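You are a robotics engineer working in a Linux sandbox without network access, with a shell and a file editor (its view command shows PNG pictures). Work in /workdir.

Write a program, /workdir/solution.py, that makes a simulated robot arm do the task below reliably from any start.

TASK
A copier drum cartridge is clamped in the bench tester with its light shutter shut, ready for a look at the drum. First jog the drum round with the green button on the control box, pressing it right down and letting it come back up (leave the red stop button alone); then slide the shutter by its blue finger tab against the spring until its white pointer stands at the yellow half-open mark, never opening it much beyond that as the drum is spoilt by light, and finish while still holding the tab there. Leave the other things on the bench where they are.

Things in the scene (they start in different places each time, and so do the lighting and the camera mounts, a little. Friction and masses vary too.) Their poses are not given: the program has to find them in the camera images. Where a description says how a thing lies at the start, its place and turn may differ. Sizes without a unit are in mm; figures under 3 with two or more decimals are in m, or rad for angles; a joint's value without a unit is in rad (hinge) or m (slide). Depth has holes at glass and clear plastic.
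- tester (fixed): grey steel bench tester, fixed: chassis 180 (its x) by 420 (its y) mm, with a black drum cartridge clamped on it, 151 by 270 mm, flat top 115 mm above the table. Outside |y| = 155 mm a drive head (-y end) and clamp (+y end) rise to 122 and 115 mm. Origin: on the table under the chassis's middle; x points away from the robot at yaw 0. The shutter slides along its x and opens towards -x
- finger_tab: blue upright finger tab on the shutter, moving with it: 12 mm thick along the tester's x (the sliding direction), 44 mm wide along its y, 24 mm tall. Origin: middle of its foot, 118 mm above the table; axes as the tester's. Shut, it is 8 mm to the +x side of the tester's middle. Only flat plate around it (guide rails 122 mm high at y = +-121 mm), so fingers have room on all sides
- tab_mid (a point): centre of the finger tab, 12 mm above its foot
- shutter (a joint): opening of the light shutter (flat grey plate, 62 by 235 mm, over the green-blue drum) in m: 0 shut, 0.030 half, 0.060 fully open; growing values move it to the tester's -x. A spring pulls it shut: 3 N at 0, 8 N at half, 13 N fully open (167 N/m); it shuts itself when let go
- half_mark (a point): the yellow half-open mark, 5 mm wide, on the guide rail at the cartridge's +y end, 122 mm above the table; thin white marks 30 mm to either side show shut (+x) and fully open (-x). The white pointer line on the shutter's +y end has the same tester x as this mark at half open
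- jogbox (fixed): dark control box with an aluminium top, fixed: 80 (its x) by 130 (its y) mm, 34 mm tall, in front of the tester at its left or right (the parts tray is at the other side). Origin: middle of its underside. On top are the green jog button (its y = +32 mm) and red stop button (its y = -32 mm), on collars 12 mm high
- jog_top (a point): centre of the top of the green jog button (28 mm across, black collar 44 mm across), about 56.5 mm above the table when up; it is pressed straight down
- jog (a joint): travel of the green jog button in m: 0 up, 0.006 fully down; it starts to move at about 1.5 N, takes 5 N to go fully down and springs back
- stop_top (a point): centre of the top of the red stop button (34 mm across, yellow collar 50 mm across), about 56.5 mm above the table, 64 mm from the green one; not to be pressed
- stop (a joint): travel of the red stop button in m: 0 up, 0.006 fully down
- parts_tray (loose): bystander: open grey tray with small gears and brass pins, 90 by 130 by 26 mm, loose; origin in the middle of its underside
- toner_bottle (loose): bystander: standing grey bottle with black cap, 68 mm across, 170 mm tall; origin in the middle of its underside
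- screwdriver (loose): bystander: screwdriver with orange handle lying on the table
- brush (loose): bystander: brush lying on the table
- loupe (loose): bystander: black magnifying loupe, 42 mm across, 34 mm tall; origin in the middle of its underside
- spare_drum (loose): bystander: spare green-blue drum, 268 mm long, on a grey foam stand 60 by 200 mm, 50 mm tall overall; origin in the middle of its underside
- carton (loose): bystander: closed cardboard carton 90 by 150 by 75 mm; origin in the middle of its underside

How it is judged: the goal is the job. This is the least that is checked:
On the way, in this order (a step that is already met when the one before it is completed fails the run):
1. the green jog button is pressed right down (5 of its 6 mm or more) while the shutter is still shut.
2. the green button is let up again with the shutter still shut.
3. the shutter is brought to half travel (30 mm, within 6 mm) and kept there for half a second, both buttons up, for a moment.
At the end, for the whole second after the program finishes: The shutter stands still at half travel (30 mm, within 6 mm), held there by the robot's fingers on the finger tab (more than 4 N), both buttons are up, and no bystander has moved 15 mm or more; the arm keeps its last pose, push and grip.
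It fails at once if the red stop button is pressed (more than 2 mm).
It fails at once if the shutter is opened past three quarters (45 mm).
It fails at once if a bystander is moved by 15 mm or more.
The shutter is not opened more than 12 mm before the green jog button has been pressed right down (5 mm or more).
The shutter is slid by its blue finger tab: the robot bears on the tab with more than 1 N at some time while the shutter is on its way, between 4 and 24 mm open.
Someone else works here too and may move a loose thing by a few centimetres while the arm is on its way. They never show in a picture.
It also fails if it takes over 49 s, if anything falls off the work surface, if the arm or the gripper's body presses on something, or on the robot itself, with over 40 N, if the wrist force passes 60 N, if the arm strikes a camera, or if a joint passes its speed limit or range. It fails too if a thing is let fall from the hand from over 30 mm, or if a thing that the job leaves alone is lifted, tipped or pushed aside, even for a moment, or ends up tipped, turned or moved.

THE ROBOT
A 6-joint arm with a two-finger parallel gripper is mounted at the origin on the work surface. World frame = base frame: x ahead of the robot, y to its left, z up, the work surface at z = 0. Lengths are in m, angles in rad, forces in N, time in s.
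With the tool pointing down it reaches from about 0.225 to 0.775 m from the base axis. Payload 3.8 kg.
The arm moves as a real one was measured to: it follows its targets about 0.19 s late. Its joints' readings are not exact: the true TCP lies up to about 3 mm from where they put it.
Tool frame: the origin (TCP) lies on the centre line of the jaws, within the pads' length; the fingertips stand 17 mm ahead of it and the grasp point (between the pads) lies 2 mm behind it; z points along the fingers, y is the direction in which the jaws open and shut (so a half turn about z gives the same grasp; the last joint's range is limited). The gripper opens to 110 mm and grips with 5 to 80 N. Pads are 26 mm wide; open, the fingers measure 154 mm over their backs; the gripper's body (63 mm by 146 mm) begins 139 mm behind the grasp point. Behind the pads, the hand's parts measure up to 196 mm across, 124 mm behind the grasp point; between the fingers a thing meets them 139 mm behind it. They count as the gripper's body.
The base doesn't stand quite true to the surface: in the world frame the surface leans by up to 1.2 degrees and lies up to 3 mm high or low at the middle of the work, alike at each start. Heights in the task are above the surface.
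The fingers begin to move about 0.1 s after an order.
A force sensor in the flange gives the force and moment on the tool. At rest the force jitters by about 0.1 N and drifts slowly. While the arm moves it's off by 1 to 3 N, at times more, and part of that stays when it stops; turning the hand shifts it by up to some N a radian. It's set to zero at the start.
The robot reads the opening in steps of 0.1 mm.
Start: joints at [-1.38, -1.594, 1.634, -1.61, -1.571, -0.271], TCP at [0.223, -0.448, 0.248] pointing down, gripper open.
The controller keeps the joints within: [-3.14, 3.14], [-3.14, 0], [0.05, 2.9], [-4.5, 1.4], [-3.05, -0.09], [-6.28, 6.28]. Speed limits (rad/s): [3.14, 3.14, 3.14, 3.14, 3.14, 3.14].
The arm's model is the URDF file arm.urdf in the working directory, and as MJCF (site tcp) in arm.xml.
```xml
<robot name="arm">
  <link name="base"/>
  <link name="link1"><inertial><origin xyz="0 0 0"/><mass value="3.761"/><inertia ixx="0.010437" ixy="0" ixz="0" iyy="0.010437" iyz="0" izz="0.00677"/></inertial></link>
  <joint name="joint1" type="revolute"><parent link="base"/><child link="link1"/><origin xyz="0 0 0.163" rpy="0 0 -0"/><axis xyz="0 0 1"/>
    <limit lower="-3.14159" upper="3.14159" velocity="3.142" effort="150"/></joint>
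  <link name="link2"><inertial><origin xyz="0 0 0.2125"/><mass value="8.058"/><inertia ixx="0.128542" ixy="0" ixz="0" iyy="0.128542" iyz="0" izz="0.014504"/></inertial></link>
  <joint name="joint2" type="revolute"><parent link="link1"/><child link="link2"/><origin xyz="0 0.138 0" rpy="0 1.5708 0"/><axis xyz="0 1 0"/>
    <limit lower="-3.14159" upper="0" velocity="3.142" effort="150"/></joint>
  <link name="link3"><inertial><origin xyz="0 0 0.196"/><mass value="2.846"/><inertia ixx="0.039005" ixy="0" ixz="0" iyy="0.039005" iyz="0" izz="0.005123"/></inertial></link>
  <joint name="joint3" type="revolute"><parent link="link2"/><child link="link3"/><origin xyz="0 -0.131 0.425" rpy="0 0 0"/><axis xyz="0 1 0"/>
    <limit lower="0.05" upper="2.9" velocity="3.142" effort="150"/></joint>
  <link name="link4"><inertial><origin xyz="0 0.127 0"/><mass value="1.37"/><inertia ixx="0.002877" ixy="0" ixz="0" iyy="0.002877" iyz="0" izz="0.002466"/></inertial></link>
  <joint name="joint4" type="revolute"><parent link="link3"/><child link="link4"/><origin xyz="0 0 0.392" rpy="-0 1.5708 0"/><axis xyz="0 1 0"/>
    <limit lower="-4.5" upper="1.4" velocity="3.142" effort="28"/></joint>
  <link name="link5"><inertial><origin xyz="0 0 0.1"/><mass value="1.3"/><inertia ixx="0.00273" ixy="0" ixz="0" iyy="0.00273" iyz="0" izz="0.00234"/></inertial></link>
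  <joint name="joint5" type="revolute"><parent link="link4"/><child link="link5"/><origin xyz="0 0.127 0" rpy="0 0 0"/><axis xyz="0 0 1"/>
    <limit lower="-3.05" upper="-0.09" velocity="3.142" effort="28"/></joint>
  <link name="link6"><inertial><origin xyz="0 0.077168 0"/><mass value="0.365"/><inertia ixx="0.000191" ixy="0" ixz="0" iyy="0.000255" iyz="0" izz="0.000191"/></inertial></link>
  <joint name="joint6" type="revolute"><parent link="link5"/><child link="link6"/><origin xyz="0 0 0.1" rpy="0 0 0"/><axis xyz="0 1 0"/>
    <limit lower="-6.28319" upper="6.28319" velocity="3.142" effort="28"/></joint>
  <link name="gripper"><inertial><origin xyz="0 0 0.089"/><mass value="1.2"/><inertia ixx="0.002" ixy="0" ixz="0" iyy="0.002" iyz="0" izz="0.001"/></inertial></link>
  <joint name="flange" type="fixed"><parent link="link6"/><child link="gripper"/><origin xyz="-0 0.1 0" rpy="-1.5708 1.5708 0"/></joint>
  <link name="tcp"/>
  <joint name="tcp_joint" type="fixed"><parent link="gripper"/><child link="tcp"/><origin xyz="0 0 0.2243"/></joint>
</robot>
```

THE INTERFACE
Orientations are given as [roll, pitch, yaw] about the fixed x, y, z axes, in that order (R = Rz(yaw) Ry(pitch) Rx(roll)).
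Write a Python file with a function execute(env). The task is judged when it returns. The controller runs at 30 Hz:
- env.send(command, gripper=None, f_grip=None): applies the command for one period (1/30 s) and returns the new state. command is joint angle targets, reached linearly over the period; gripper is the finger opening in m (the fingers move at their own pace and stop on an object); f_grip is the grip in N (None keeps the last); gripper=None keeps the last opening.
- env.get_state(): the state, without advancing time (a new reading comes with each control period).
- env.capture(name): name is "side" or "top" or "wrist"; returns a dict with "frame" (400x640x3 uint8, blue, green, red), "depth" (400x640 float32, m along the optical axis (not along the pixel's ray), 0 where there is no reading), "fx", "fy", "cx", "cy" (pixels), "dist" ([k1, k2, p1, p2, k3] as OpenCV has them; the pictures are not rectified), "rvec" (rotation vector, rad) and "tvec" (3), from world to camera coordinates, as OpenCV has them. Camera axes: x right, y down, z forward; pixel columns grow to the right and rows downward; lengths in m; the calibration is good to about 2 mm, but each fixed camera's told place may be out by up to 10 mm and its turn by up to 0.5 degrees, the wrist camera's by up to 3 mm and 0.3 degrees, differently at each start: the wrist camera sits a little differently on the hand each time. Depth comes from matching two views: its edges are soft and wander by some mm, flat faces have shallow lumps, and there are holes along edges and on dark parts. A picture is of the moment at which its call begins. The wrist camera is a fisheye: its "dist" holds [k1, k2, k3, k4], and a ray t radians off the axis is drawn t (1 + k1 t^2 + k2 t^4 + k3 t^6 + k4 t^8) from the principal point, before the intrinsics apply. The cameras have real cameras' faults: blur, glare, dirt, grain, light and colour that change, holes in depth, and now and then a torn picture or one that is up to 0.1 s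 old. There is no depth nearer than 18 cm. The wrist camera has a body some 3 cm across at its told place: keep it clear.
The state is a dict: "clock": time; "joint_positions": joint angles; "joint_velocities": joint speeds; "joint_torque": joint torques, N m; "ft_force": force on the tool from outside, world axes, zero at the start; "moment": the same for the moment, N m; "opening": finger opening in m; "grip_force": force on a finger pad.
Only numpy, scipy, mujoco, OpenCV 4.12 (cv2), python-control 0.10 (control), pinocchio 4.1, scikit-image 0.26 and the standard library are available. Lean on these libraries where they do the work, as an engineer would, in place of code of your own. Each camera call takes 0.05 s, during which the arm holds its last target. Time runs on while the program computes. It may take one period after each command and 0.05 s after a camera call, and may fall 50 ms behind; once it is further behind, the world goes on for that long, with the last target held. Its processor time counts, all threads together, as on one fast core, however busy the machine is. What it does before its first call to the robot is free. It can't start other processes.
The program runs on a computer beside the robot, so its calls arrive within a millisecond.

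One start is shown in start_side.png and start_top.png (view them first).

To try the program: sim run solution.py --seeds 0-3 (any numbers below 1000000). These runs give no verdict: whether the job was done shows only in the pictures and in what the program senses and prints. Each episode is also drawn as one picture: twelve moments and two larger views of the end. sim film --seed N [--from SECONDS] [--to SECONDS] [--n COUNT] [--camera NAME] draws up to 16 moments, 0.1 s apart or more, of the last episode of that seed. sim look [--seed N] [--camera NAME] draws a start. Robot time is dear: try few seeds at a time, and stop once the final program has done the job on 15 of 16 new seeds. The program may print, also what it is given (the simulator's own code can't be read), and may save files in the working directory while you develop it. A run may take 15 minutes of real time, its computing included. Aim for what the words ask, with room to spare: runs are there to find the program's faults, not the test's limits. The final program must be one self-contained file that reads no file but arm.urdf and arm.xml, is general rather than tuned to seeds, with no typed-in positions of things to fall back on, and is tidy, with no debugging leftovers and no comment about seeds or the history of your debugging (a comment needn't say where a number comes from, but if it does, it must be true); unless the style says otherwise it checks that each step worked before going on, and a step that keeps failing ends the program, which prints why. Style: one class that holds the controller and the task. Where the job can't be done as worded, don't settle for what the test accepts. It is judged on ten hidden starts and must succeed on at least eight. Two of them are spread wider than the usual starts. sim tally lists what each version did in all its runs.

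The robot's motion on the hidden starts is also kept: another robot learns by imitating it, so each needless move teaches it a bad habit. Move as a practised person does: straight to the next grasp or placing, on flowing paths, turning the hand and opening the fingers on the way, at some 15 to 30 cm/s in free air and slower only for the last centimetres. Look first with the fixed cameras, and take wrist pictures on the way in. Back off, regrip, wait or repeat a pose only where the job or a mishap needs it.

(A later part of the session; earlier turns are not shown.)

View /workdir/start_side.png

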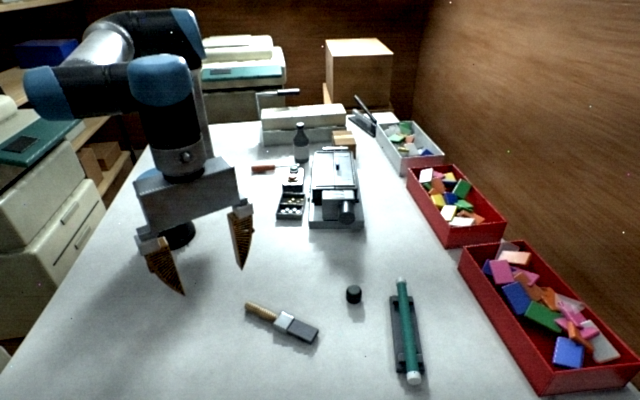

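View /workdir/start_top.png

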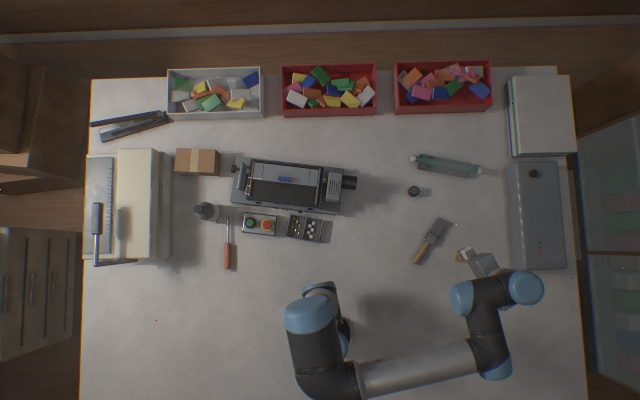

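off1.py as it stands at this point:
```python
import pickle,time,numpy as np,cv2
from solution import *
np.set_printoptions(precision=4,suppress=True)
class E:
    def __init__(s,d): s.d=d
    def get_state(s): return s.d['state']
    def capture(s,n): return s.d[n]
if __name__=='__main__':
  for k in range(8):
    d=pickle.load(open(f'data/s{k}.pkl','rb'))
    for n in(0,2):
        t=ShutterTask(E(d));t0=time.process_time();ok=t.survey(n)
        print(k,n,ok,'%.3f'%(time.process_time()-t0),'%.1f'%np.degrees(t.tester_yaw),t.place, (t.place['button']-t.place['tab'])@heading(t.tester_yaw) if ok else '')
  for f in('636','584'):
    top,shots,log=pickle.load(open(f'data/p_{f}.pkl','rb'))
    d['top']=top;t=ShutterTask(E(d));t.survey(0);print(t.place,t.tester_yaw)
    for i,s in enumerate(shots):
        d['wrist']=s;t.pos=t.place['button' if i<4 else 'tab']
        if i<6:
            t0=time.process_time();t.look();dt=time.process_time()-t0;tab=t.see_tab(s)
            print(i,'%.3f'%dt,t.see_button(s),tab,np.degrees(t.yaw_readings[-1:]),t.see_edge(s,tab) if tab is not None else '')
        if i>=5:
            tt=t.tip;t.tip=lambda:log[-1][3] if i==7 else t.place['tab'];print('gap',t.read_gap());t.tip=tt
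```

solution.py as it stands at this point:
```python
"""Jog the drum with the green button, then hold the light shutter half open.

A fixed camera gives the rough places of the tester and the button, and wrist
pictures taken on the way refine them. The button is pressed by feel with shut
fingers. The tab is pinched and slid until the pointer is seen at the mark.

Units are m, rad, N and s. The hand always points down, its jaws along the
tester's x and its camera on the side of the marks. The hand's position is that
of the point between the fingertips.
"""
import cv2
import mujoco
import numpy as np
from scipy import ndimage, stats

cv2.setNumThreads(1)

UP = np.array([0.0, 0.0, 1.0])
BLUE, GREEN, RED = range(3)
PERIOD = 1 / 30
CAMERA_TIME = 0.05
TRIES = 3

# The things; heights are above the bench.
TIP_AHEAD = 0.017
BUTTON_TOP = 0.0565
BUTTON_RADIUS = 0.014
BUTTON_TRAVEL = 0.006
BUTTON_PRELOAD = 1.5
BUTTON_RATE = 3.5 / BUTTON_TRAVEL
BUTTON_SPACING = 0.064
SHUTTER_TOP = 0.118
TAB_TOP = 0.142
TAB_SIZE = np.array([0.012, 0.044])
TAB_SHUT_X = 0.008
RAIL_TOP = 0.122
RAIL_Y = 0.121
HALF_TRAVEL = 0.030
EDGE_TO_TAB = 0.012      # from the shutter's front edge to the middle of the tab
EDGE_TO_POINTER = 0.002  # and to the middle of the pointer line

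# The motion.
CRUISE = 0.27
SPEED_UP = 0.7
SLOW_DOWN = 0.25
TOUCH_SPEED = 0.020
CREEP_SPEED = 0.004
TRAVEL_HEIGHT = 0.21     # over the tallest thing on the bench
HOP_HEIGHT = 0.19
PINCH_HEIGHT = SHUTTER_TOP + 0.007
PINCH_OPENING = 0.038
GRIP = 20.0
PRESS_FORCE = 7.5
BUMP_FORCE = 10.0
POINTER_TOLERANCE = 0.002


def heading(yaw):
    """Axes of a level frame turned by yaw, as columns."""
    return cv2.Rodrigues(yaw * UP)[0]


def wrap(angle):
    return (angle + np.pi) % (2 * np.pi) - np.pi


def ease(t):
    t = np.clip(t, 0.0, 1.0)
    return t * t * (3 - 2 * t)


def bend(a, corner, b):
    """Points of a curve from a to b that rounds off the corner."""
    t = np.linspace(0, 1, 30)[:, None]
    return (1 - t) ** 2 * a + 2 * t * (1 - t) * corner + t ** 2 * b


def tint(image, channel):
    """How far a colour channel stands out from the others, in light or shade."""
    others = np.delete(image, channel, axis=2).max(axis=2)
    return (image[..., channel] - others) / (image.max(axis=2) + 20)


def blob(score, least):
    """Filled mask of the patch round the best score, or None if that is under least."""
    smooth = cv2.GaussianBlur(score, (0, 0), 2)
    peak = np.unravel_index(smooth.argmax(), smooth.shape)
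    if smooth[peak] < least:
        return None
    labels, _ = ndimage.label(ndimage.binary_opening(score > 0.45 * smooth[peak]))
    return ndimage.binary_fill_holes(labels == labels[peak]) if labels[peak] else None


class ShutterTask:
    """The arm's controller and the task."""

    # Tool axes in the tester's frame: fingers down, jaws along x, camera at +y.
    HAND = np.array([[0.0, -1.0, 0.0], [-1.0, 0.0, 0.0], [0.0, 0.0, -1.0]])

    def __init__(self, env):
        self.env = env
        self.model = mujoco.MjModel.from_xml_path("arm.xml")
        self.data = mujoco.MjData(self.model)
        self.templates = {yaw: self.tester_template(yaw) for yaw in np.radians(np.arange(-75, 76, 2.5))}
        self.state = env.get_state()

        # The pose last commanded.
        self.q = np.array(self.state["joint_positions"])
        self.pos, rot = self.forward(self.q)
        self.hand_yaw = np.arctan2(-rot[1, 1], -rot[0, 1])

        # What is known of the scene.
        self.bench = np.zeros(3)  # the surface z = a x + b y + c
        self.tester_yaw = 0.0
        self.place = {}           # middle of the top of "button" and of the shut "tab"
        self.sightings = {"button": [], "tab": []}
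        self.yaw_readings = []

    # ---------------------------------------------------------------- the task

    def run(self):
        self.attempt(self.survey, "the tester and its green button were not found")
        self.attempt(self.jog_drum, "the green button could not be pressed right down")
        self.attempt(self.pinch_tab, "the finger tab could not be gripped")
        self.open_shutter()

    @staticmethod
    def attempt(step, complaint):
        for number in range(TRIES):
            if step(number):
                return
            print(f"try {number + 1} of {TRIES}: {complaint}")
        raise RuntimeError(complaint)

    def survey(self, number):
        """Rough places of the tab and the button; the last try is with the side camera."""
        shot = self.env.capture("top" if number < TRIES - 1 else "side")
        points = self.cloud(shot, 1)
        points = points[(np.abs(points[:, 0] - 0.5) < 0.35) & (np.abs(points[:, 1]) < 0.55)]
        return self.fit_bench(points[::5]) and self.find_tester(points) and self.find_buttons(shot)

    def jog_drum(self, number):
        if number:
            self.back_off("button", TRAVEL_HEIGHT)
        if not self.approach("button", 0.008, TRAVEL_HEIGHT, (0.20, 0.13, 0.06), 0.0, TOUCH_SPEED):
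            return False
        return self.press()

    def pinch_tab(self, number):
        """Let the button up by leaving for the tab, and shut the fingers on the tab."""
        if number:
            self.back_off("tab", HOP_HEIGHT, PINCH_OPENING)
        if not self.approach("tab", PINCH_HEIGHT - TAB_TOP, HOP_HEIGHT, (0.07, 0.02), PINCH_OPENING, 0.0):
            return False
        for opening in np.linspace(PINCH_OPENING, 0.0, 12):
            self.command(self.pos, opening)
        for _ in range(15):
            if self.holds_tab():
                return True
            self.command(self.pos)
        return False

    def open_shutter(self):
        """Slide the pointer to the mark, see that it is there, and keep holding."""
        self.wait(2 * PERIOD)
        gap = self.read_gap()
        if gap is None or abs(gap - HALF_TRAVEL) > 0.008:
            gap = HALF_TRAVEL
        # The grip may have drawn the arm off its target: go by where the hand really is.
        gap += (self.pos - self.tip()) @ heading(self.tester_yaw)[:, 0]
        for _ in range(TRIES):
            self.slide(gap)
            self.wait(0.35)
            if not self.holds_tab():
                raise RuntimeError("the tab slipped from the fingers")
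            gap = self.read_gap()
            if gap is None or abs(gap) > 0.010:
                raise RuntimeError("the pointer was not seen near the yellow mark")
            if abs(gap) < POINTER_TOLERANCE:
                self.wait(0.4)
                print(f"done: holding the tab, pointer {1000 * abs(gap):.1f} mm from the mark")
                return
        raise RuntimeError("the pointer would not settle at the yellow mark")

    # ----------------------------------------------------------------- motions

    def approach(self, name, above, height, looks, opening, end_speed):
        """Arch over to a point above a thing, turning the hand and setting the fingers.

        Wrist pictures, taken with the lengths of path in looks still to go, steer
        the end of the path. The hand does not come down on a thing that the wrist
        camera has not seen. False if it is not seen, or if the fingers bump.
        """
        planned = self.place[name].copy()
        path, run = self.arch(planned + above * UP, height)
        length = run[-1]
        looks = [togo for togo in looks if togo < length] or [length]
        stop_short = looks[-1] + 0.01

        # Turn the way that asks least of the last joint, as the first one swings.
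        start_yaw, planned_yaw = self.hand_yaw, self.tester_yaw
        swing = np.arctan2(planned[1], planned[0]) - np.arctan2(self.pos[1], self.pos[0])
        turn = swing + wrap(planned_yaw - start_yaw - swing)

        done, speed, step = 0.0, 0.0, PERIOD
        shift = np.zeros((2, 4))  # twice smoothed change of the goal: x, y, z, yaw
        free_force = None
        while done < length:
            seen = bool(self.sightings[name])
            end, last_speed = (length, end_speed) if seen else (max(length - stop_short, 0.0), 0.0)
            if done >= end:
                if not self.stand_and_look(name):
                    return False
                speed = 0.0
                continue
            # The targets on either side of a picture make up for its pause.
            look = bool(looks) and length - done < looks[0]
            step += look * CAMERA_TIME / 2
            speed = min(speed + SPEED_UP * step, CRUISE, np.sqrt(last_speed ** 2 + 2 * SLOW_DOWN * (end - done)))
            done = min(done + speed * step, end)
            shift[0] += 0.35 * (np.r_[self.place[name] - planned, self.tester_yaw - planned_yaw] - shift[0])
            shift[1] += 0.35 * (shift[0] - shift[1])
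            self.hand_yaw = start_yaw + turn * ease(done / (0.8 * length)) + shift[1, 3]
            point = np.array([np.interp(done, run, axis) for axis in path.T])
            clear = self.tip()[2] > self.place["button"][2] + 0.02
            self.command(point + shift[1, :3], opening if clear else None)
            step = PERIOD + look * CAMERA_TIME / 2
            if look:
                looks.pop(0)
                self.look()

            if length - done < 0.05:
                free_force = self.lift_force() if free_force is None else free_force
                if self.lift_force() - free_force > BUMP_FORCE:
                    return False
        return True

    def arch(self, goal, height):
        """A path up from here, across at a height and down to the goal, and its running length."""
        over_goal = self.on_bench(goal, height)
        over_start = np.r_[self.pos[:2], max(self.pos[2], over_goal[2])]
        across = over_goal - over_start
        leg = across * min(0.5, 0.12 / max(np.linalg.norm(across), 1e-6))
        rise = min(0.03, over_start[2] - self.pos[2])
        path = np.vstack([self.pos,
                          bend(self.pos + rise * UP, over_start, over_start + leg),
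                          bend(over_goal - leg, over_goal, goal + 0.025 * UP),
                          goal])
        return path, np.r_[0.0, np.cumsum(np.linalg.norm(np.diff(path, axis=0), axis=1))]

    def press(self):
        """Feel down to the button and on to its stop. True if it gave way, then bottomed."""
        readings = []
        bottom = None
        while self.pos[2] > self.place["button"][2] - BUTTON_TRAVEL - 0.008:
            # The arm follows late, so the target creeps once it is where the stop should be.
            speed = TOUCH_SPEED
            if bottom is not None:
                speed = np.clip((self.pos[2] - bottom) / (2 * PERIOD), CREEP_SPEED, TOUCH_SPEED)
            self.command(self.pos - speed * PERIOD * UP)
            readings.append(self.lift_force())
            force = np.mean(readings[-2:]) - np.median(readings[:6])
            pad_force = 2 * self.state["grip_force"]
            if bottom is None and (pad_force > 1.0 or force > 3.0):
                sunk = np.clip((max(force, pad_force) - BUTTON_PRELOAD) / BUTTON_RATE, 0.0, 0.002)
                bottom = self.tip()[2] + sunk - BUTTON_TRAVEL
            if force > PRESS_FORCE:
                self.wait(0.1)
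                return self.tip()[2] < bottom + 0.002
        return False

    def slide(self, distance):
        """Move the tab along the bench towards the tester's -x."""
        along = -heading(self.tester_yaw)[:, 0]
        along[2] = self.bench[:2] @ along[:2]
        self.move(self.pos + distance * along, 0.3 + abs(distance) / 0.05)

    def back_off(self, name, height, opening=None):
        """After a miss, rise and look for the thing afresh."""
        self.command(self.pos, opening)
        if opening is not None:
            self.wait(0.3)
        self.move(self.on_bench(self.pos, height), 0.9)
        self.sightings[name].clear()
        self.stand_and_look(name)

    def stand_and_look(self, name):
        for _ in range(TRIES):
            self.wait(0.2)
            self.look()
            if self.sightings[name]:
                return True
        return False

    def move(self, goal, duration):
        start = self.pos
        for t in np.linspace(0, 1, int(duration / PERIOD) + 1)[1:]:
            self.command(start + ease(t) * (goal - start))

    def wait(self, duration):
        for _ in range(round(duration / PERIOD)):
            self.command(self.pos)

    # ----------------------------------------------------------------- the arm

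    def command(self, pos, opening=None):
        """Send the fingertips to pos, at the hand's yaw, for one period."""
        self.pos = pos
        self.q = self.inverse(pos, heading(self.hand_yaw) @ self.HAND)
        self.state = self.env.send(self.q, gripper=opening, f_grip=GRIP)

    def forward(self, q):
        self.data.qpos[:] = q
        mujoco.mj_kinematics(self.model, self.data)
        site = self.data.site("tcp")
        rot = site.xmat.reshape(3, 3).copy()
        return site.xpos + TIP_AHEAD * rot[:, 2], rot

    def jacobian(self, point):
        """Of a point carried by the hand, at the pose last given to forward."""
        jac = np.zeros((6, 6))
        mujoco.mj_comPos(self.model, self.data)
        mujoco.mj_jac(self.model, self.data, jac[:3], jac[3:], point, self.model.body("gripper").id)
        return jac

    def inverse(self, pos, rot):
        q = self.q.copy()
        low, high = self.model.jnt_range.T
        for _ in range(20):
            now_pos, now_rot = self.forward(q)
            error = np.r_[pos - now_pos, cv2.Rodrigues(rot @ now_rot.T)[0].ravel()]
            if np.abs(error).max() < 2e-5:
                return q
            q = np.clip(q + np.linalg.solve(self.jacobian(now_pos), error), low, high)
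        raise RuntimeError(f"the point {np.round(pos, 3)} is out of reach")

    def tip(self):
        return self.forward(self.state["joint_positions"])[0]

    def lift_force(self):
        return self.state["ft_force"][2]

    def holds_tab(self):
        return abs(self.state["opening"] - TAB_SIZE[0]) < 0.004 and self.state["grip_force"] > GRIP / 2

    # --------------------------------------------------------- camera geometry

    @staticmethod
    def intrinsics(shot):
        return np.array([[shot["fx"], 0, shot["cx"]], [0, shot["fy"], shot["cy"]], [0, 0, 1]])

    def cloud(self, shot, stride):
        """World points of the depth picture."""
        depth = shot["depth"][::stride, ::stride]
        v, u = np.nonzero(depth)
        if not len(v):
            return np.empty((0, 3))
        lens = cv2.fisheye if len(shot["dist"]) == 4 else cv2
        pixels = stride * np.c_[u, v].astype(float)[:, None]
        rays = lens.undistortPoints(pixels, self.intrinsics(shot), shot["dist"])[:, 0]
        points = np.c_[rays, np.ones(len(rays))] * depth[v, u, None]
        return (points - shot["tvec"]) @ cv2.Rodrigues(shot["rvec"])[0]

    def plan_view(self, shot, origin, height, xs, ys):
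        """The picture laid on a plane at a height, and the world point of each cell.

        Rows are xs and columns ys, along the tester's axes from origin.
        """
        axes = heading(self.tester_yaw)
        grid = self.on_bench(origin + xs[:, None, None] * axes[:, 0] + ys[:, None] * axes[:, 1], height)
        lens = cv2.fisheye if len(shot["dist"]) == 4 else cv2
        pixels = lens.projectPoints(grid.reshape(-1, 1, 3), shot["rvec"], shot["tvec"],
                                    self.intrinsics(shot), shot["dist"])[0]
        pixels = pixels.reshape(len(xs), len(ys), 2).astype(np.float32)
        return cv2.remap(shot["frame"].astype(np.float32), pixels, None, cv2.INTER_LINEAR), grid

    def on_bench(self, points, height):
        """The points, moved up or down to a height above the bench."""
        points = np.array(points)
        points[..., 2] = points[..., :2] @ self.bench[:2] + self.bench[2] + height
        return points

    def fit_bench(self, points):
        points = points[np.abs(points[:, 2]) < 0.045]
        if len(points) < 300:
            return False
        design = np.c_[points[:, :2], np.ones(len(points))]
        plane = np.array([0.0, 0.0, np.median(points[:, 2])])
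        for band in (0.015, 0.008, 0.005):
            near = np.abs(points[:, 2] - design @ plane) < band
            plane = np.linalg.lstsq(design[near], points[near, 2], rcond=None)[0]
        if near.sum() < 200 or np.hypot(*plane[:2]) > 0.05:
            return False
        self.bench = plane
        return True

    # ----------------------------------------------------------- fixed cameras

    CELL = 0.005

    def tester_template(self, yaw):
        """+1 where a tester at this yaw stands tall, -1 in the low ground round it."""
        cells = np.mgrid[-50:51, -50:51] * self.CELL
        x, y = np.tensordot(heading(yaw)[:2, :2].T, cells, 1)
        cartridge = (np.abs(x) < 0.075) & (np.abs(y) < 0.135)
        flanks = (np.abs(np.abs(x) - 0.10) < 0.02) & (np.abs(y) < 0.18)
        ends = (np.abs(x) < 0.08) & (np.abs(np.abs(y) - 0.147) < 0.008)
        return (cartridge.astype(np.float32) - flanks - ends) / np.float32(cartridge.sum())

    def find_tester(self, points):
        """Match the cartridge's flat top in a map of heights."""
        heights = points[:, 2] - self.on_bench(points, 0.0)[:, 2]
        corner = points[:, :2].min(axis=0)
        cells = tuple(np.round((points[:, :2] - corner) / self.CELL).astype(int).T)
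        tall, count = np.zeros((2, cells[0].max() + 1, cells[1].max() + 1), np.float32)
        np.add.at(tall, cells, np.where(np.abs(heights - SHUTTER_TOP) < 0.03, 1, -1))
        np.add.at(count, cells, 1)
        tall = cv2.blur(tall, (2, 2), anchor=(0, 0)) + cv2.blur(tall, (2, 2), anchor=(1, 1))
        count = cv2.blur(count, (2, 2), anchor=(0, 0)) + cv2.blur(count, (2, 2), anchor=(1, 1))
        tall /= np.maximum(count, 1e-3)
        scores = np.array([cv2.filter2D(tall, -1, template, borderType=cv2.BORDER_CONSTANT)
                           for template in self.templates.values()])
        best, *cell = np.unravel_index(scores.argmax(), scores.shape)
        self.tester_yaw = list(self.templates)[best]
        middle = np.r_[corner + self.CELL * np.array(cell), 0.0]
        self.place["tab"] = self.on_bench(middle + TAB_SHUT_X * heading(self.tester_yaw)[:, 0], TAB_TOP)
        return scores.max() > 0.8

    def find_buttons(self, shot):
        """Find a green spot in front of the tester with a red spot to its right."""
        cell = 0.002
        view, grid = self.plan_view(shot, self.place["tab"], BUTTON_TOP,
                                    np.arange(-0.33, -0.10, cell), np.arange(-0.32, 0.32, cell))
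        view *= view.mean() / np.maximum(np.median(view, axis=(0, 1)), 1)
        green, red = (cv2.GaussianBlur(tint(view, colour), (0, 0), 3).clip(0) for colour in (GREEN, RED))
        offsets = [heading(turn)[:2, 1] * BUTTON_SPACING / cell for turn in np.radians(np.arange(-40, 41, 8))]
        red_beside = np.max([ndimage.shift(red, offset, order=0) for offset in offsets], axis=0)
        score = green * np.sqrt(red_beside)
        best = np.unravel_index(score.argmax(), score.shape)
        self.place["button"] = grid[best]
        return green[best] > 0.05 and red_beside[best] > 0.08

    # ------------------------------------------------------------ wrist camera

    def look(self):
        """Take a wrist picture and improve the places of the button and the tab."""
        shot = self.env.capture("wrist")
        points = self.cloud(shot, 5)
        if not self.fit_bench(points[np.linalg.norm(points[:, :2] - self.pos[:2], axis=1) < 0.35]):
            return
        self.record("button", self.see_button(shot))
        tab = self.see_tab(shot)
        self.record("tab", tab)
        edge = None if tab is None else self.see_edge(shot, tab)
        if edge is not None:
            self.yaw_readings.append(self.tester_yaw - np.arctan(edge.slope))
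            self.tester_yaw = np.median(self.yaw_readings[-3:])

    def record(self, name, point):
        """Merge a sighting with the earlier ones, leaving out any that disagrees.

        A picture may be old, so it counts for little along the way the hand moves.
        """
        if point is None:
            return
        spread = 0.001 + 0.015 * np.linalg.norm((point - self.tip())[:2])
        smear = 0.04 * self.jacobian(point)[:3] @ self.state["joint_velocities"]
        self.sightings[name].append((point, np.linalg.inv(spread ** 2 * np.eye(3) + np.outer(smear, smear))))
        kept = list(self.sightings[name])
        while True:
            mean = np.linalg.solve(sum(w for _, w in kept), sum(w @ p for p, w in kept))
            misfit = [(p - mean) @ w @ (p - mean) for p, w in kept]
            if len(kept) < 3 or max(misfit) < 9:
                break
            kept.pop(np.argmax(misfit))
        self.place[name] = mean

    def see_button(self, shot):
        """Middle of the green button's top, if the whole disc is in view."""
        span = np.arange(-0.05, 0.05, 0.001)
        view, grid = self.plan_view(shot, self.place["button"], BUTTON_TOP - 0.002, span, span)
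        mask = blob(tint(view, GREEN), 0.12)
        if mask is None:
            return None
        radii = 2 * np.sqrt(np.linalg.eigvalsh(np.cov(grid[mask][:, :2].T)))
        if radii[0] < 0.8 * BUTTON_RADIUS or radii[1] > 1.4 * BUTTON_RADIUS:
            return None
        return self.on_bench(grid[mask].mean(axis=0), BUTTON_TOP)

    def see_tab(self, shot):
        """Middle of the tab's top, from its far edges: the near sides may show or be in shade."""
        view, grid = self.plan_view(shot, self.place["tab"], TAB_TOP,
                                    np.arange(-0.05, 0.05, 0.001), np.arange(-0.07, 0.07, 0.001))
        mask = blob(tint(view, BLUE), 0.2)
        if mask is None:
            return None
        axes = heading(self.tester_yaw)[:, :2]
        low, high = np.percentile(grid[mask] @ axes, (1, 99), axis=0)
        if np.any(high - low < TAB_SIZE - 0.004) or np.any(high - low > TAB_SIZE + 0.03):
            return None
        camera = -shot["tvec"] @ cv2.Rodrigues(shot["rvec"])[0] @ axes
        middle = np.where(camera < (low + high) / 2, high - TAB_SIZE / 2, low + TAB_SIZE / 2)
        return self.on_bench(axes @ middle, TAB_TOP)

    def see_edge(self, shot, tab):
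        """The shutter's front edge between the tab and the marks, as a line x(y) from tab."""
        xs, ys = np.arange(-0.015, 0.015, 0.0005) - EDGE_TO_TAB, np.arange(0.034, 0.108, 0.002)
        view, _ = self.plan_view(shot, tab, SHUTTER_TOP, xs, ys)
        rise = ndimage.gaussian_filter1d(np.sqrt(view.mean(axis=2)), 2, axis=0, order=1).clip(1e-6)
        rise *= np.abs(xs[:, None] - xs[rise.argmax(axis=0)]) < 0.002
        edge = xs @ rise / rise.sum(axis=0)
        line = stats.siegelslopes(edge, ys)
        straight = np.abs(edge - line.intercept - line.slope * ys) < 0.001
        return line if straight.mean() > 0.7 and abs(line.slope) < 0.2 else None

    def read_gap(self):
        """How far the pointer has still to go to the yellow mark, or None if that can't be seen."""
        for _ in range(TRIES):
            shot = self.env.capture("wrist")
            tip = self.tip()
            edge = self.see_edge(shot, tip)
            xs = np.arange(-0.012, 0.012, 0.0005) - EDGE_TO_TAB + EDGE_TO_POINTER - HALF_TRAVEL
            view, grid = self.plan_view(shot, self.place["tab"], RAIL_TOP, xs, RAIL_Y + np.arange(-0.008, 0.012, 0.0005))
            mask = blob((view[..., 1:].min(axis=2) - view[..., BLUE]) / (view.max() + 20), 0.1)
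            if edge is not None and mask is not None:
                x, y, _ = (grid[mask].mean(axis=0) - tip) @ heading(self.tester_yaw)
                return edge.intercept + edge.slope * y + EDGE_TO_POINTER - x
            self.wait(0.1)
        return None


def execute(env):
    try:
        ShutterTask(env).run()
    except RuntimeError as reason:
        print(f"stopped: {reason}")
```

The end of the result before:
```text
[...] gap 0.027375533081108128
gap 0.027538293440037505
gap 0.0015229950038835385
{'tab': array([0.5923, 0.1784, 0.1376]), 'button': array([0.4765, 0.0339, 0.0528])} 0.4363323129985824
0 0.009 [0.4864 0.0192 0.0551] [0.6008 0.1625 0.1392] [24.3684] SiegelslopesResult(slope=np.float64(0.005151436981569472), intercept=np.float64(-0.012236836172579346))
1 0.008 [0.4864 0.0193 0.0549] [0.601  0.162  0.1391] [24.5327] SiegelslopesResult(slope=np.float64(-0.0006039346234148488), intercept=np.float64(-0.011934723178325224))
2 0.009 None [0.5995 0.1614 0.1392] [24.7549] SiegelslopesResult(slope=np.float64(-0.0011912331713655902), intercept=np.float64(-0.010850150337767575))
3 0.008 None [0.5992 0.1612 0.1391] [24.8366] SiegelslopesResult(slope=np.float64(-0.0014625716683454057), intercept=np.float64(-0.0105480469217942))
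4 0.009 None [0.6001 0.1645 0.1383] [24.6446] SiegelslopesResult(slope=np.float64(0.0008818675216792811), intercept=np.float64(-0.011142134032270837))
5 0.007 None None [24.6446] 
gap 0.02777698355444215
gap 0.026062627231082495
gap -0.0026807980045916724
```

```bash
cd /workdir; cat > off2.py <<'E'
from off1 import *
d=pickle.load(open('data/s0.pkl','rb'));R=[]
for f in('636','584'):
    top,shots,log=pickle.load(open(f'data/p_{f}.pkl','rb'))
    d['top']=top;t=ShutterTask(E(d));t.survey(0)
    for s in shots[:5]: d['wrist']=s;t.pos=t.place['tab'];t.look()
    for i in(5,7):
        xs=np.arange(-.08,.01,.0001);v,g=t.plan_view(shots[i],t.place['tab'],.122,xs,np.arange(.145,.095,-.0001))
        v=np.ascontiguousarray((v/v.max()*255).astype('u1').transpose(1,0,2))
        for k in range(0,900,50): cv2.line(v,(k,0),(k,15 if k%100 else 30),(0,0,255))
        R.append(v)
cv2.imwrite('pics/a.png',np.vstack([np.hstack(R[:2]),np.hstack(R[2:])]))
E
python3 off2.py
```

View /workdir/pics/a.png

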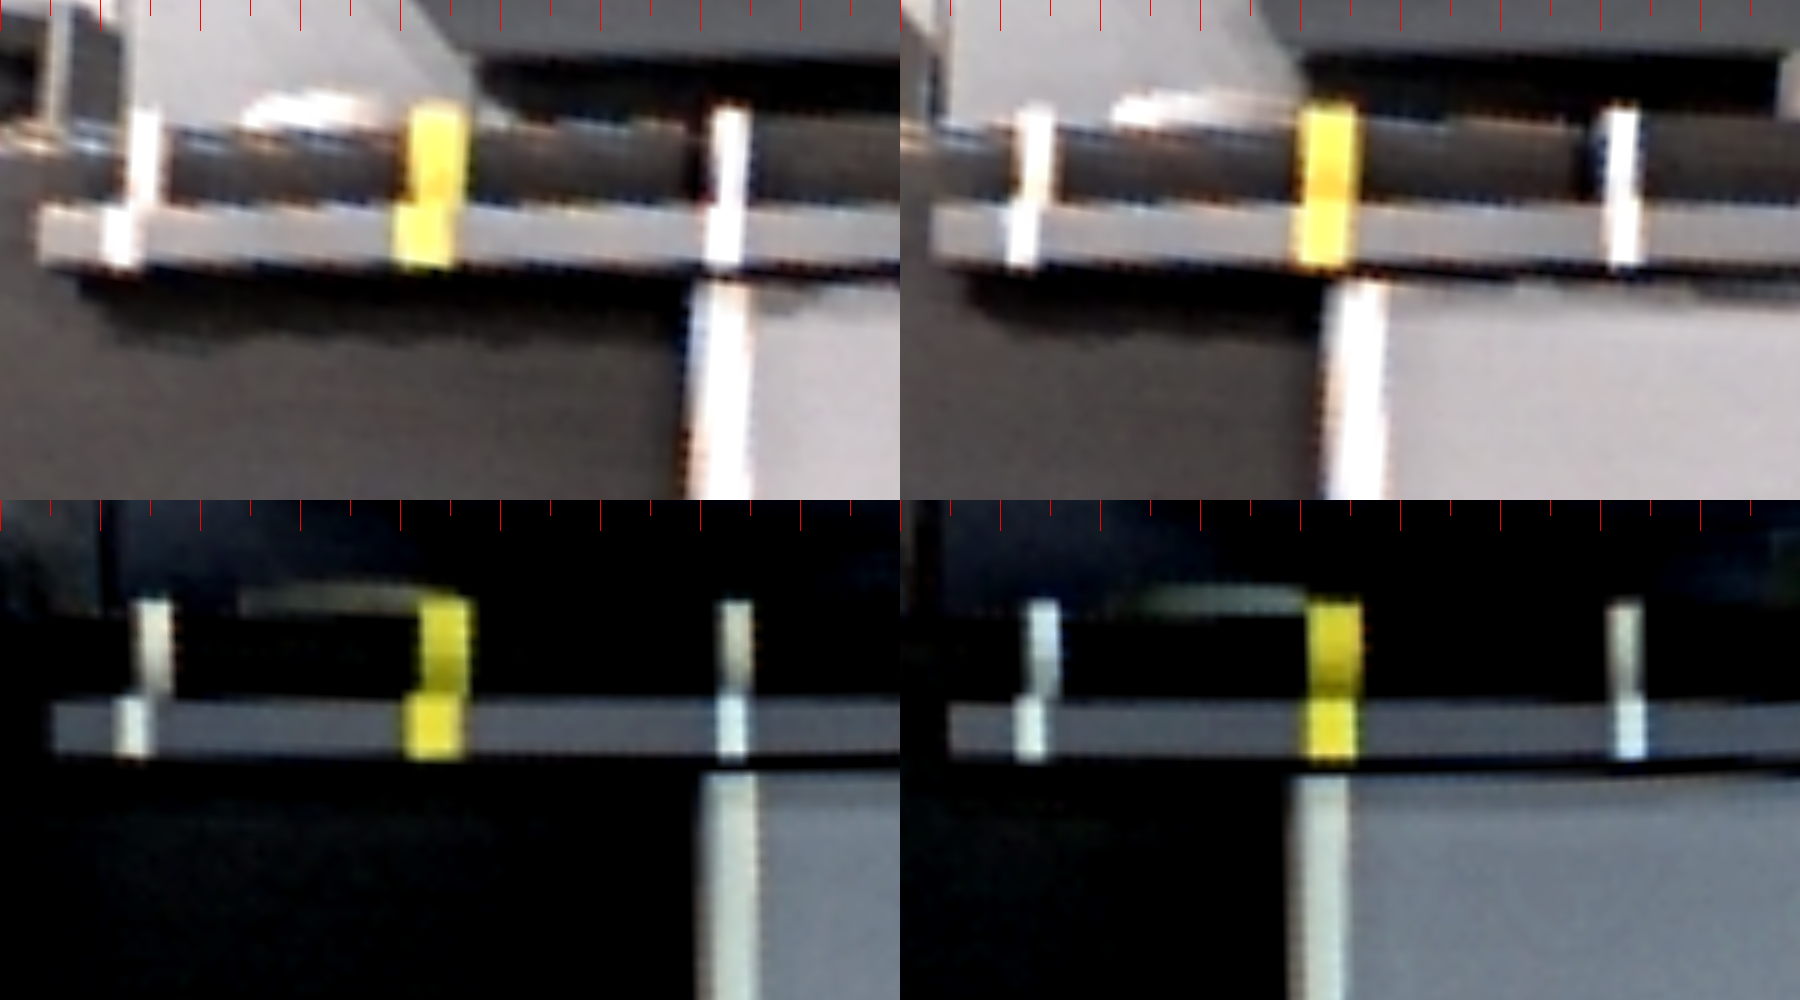

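```bash
cd /workdir; python3 - <<'E'
s=open('solution.py').read()
def rep(a,b):
    global s
    assert s.count(a)==1,a
    s=s.replace(a,b)
rep('''EDGE_TO_TAB = 0.012      # from the shutter's front edge to the middle of the tab
EDGE_TO_POINTER = 0.002  # and to the middle of the pointer line
''','''# From the shutter's front edge, as measured in wrist pictures.
EDGE_TO_TAB = 0.012
EDGE_TO_POINTER = 0.0035
''')
rep("TRIES = 3\n","TRIES = 3\nMAP_CELL = 0.008\n")
rep("np.arange(-75, 76, 2.5)","np.arange(-75, 76, 3)")
rep("self.cloud(shot, 1)","self.cloud(shot, 2)")
rep("self.fit_bench(points[::5]) and self.find_tester(points) and","self.fit_bench(points) and self.find_tester(shot, points) and")
a=s.index("    CELL = 0.005");b=s.index("    # ------------------------------------------------------------ wrist camera")
s=s[:a]+'''    @staticmethod
    def tester_template(yaw):
        """+1 where a tester at this yaw stands tall, -1 in the low ground round it."""
        x, y = np.abs(np.tensordot(heading(yaw)[:2, :2].T, np.mgrid[-28:29, -28:29] * MAP_CELL, 1))
        cartridge = (x < 0.075) & (y < 0.135)
        flanks = (x > 0.08) & (x < 0.12) & (y < 0.18)
        ends = (x < 0.08) & (y > 0.139) & (y < 0.155)
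        return (cartridge.astype(np.float32) - flanks - ends) / np.float32(cartridge.sum())

    def find_tester(self, shot, points):
        """Match the cartridge's flat top in a map of heights, then find the blue tab on it."""
        heights = points[:, 2] - self.on_bench(points, 0.0)[:, 2]
        corner = points[:, :2].min(axis=0)
        cells = tuple(np.round((points[:, :2] - corner) / MAP_CELL).astype(int).T)
        tall = np.zeros((cells[0].max() + 1, cells[1].max() + 1), np.float32)
        np.add.at(tall, cells, np.where(np.abs(heights - SHUTTER_TOP) < 0.03, 1, -1))
        tall = np.clip(cv2.GaussianBlur(tall, (3, 3), 0) * 2, -1, 1)
        scores = np.array([cv2.filter2D(tall, -1, template, borderType=cv2.BORDER_CONSTANT)
                           for template in self.templates.values()])
        best, *cell = np.unravel_index(scores.argmax(), scores.shape)
        self.tester_yaw = list(self.templates)[best]
        middle = np.r_[corner + MAP_CELL * np.array(cell), 0.0]
        tab = middle + TAB_SHUT_X * heading(self.tester_yaw)[:, 0]

        view, grid = self.plan_view(shot, tab, (SHUTTER_TOP + TAB_TOP) / 2,
                                    np.arange(-0.04, 0.04, 0.002), np.arange(-0.11, 0.11, 0.002))
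        mask = blob(tint(balanced(view), BLUE), 0.12)
        self.place["tab"] = self.on_bench(tab if mask is None else grid[mask].mean(axis=0), TAB_TOP)
        return scores.max() > 0.7

    def find_buttons(self, shot):
        """Find a green spot in front of the tester with a red spot to its right."""
        cell = 0.003
        view, grid = self.plan_view(shot, self.place["tab"], BUTTON_TOP,
                                    np.arange(-0.30, -0.11, cell), np.arange(-0.30, 0.30, cell))
        view = balanced(view)
        green, red = (cv2.GaussianBlur(tint(view, colour), (0, 0), 2).clip(0) for colour in (GREEN, RED))
        x, y = np.mgrid[-25:26, -25:26] * cell
        arc = (np.abs(np.hypot(x, y) - BUTTON_SPACING) < cell) & (y < -np.abs(x))
        red_beside = cv2.dilate(red, arc.astype(np.uint8))
        score = green * np.sqrt(red_beside.clip(0, 1))
        best = np.unravel_index(score.argmax(), score.shape)
        self.place["button"] = grid[best]
        return green[best] > 0.05 and red_beside[best] > 0.08

'''+s[b:]
rep('''def tint(''','''def balanced(image):
    """A mostly grey picture with the colour of the light taken out."""
    grey = np.maximum(np.median(image, axis=(0, 1)), 1)
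    return image * (grey.mean() / grey)


def tint(''')
rep('''            view, grid = self.plan_view(shot, self.place["tab"], RAIL_TOP, xs, RAIL_Y + np.arange(-0.008, 0.012, 0.0005))
''','''            ys = np.arange(-0.006, 0.006, 0.0005) + RAIL_Y
            view, grid = self.plan_view(shot, self.place["tab"], RAIL_TOP, xs, ys)
''')
open('solution.py','w').write(s)
E
python3 off1.py | cut -c1-170
cat > wrap.txt <<'E'


_execute = execute
def execute(env):
    import pickle, time
    log=[];shots=[];T=[]
    class P:
        def get_state(s): return env.get_state()
        def send(s,q,**k):
            st=env.send(q,**k); log.append((np.array(q),k,st)); return st
        def capture(s,n):
            st=env.get_state(); c=env.capture(n); shots.append((n,c,st)); return c
    class D(ShutterTask):
        def record(s,name,p):
            super().record(name,p); print('  %.2f'%s.state['clock'],name,None if p is None else np.round(p*1e3,1),np.round(s.place[name]*1e3,1),'yaw %.1f'%np.degrees(s.tester_yaw)) if (p is not None or name=='tab' or s.state['clock']<4) else 0
        def read_gap(s):
            g=super().read_gap(); print('  %.2f gap'%s.state['clock'],g and round(g*1e3,1)); return g
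        def press(s):
            r=super().press(); print('  %.2f pressed'%s.state['clock'],r,'depth %.1f'%((s.place['button'][2]-s.tip()[2])*1e3)); return r
    try: D(P()).run()
    except RuntimeError as e: print('stopped:',e)
    f='data/r_%d.pkl'%(time.time()*1000%1e8); print(f); pickle.dump((log,shots),open(f,'wb'))
E
cat solution.py wrap.txt > dbg.py
```

```text
0 0 True 0.062 -21.0 {'tab': array([0.6432, 0.0499, 0.1483]), 'button': array([0.4698, 0.0586, 0.0646])} [-0.165  -0.054  -0.0837]
0 2 True 0.061 -21.0 {'tab': array([0.6389, 0.0517, 0.1311]), 'button': array([0.4636, 0.0387, 0.0486])} [-0.159  -0.075  -0.0825]
1 0 True 0.061 27.0 {'tab': array([0.5923, 0.1782, 0.1376]), 'button': array([0.4766, 0.0351, 0.0529])} [-0.168  -0.075  -0.0847]
1 2 True 0.060 27.0 {'tab': array([0.6   , 0.1637, 0.1305]), 'button': array([0.4805, 0.0017, 0.0473])} [-0.18   -0.09   -0.0832]
2 0 True 0.059 3.0 {'tab': array([ 0.6932, -0.0255,  0.1369]), 'button': array([ 0.5289, -0.1002,  0.053 ])} [-0.168 -0.066 -0.084]
2 2 True 0.060 6.0 {'tab': array([ 0.69  , -0.0337,  0.1455]), 'button': array([ 0.5299, -0.1169,  0.0605])} [-0.168 -0.066 -0.085]
3 0 True 0.059 -15.0 {'tab': array([ 0.6122, -0.0747,  0.1456]), 'button': array([ 0.4369, -0.1147,  0.0627])} [-0.159  -0.084  -0.0829]
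3 2 True 0.060 -15.0 {'tab': array([ 0.6212, -0.0549,  0.1293]), 'button': array([ 0.4426, -0.1188,  0.0457])} [-0.156  -0.108  -0.0836]
4 0 True 0.059 3.0 {'tab': array([ 0.6425, -0.0184,  0.131 ]), 'button': array([ 0.4872, -0.0926,  0.0472])} [-0.159  -0.066  -0.0838]
4 2 True 0.060 9.0 {'tab': array([ 0.6478, -0.014 ,  0.1351]), 'button': array([ 0.4897, -0.1089,  0.0519])} [-0.171  -0.069  -0.0832]
5 0 True 0.057 -3.0 {'tab': array([0.6314, 0.1274, 0.133 ]), 'button': array([0.4609, 0.2565, 0.0488])} [-0.177   0.12   -0.0842]
5 2 True 0.058 3.0 {'tab': array([0.6231, 0.1194, 0.1442]), 'button': array([0.4547, 0.2367, 0.0598])} [-0.162   0.126  -0.0844]
6 0 True 0.057 3.0 {'tab': array([0.5947, 0.0414, 0.1486]), 'button': array([0.4374, 0.1773, 0.0627])} [-0.15   0.144 -0.086]
6 2 True 0.058 -3.0 {'tab': array([0.6024, 0.0583, 0.1393]), 'button': array([0.4464, 0.1776, 0.0539])} [-0.162   0.111  -0.0854]
7 0 True 0.057 9.0 {'tab': array([0.6673, 0.0773, 0.1423]), 'button': array([ 0.5117, -0.0141,  0.0577])} [-0.168  -0.066  -0.0845]
7 2 True 0.056 9.0 {'tab': array([0.662 , 0.0868, 0.1392]), 'button': array([ 0.5062, -0.0229,  0.0553])} [-0.171  -0.084  -0.0838]
{'tab': array([0.6431, 0.0498, 0.1482]), 'button': array([0.4697, 0.0585, 0.0646])} -0.3665191429188092
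0 0.009 [0.4673 0.056  0.0541] [0.644  0.0494 0.138 ] [-20.7348] SiegelslopesResult(slope=np.float64(-0.006323933572633335), intercept=np.float64(-0.012750684612820482))
1 0.008 [0.4677 0.0559 0.0544] [0.6436 0.0496 0.1384] [-20.586] SiegelslopesResult(slope=np.float64(-0.004695176844293271), intercept=np.float64(-0.012405491156658156))
2 0.008 None [0.6427 0.0512 0.1387] [-20.4684] SiegelslopesResult(slope=np.float64(-0.002266016748418917), intercept=np.float64(-0.011679487643858052))
3 0.007 None [0.6426 0.0516 0.1386] [-20.4556] SiegelslopesResult(slope=np.float64(-0.002311525493316216), intercept=np.float64(-0.011421317756785917))
4 0.008 [0.4692 0.0574 0.0538] [0.6434 0.0503 0.1374] [-20.5872] SiegelslopesResult(slope=np.float64(0.005910785416682536), intercept=np.float64(-0.012077639647710763))
5 0.007 [0.4692 0.0579 0.0539] [0.6434 0.0503 0.1375] [-20.5955] SiegelslopesResult(slope=np.float64(0.00033038429537817556), intercept=np.float64(-0.01185891286697639))
gap 0.029313169456140625
gap 0.02948999454320245
gap 0.003099181856719523
{'tab': array([0.5923, 0.1781, 0.1376]), 'button': array([0.4766, 0.035 , 0.0529])} 0.47123889803846897
0 0.008 [0.4864 0.0192 0.0551] [0.6009 0.1634 0.1392] [24.0796] SiegelslopesResult(slope=np.float64(0.00030809710287671525), intercept=np.float64(-0.012594486190327013))
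1 0.008 [0.4863 0.0193 0.0549] [0.6012 0.1614 0.139 ] [24.4582] SiegelslopesResult(slope=np.float64(-0.0057121911208314015), intercept=np.float64(-0.011779182272059973))
2 0.008 None [0.5993 0.1616 0.1392] [24.666] SiegelslopesResult(slope=np.float64(-0.0022341971338032066), intercept=np.float64(-0.010813745073046511))
3 0.007 None [0.5991 0.1615 0.1391] [24.7713] SiegelslopesResult(slope=np.float64(-0.0021920076187821936), intercept=np.float64(-0.01073257483861697))
4 0.008 None [0.6001 0.1646 0.1383] [24.652] SiegelslopesResult(slope=np.float64(0.0013569778438915479), intercept=np.float64(-0.011430633943827826))
5 0.006 None None [24.652] 
gap 0.02983511288257474
gap 0.027975531209628635
gap -0.0007718868242876219
```

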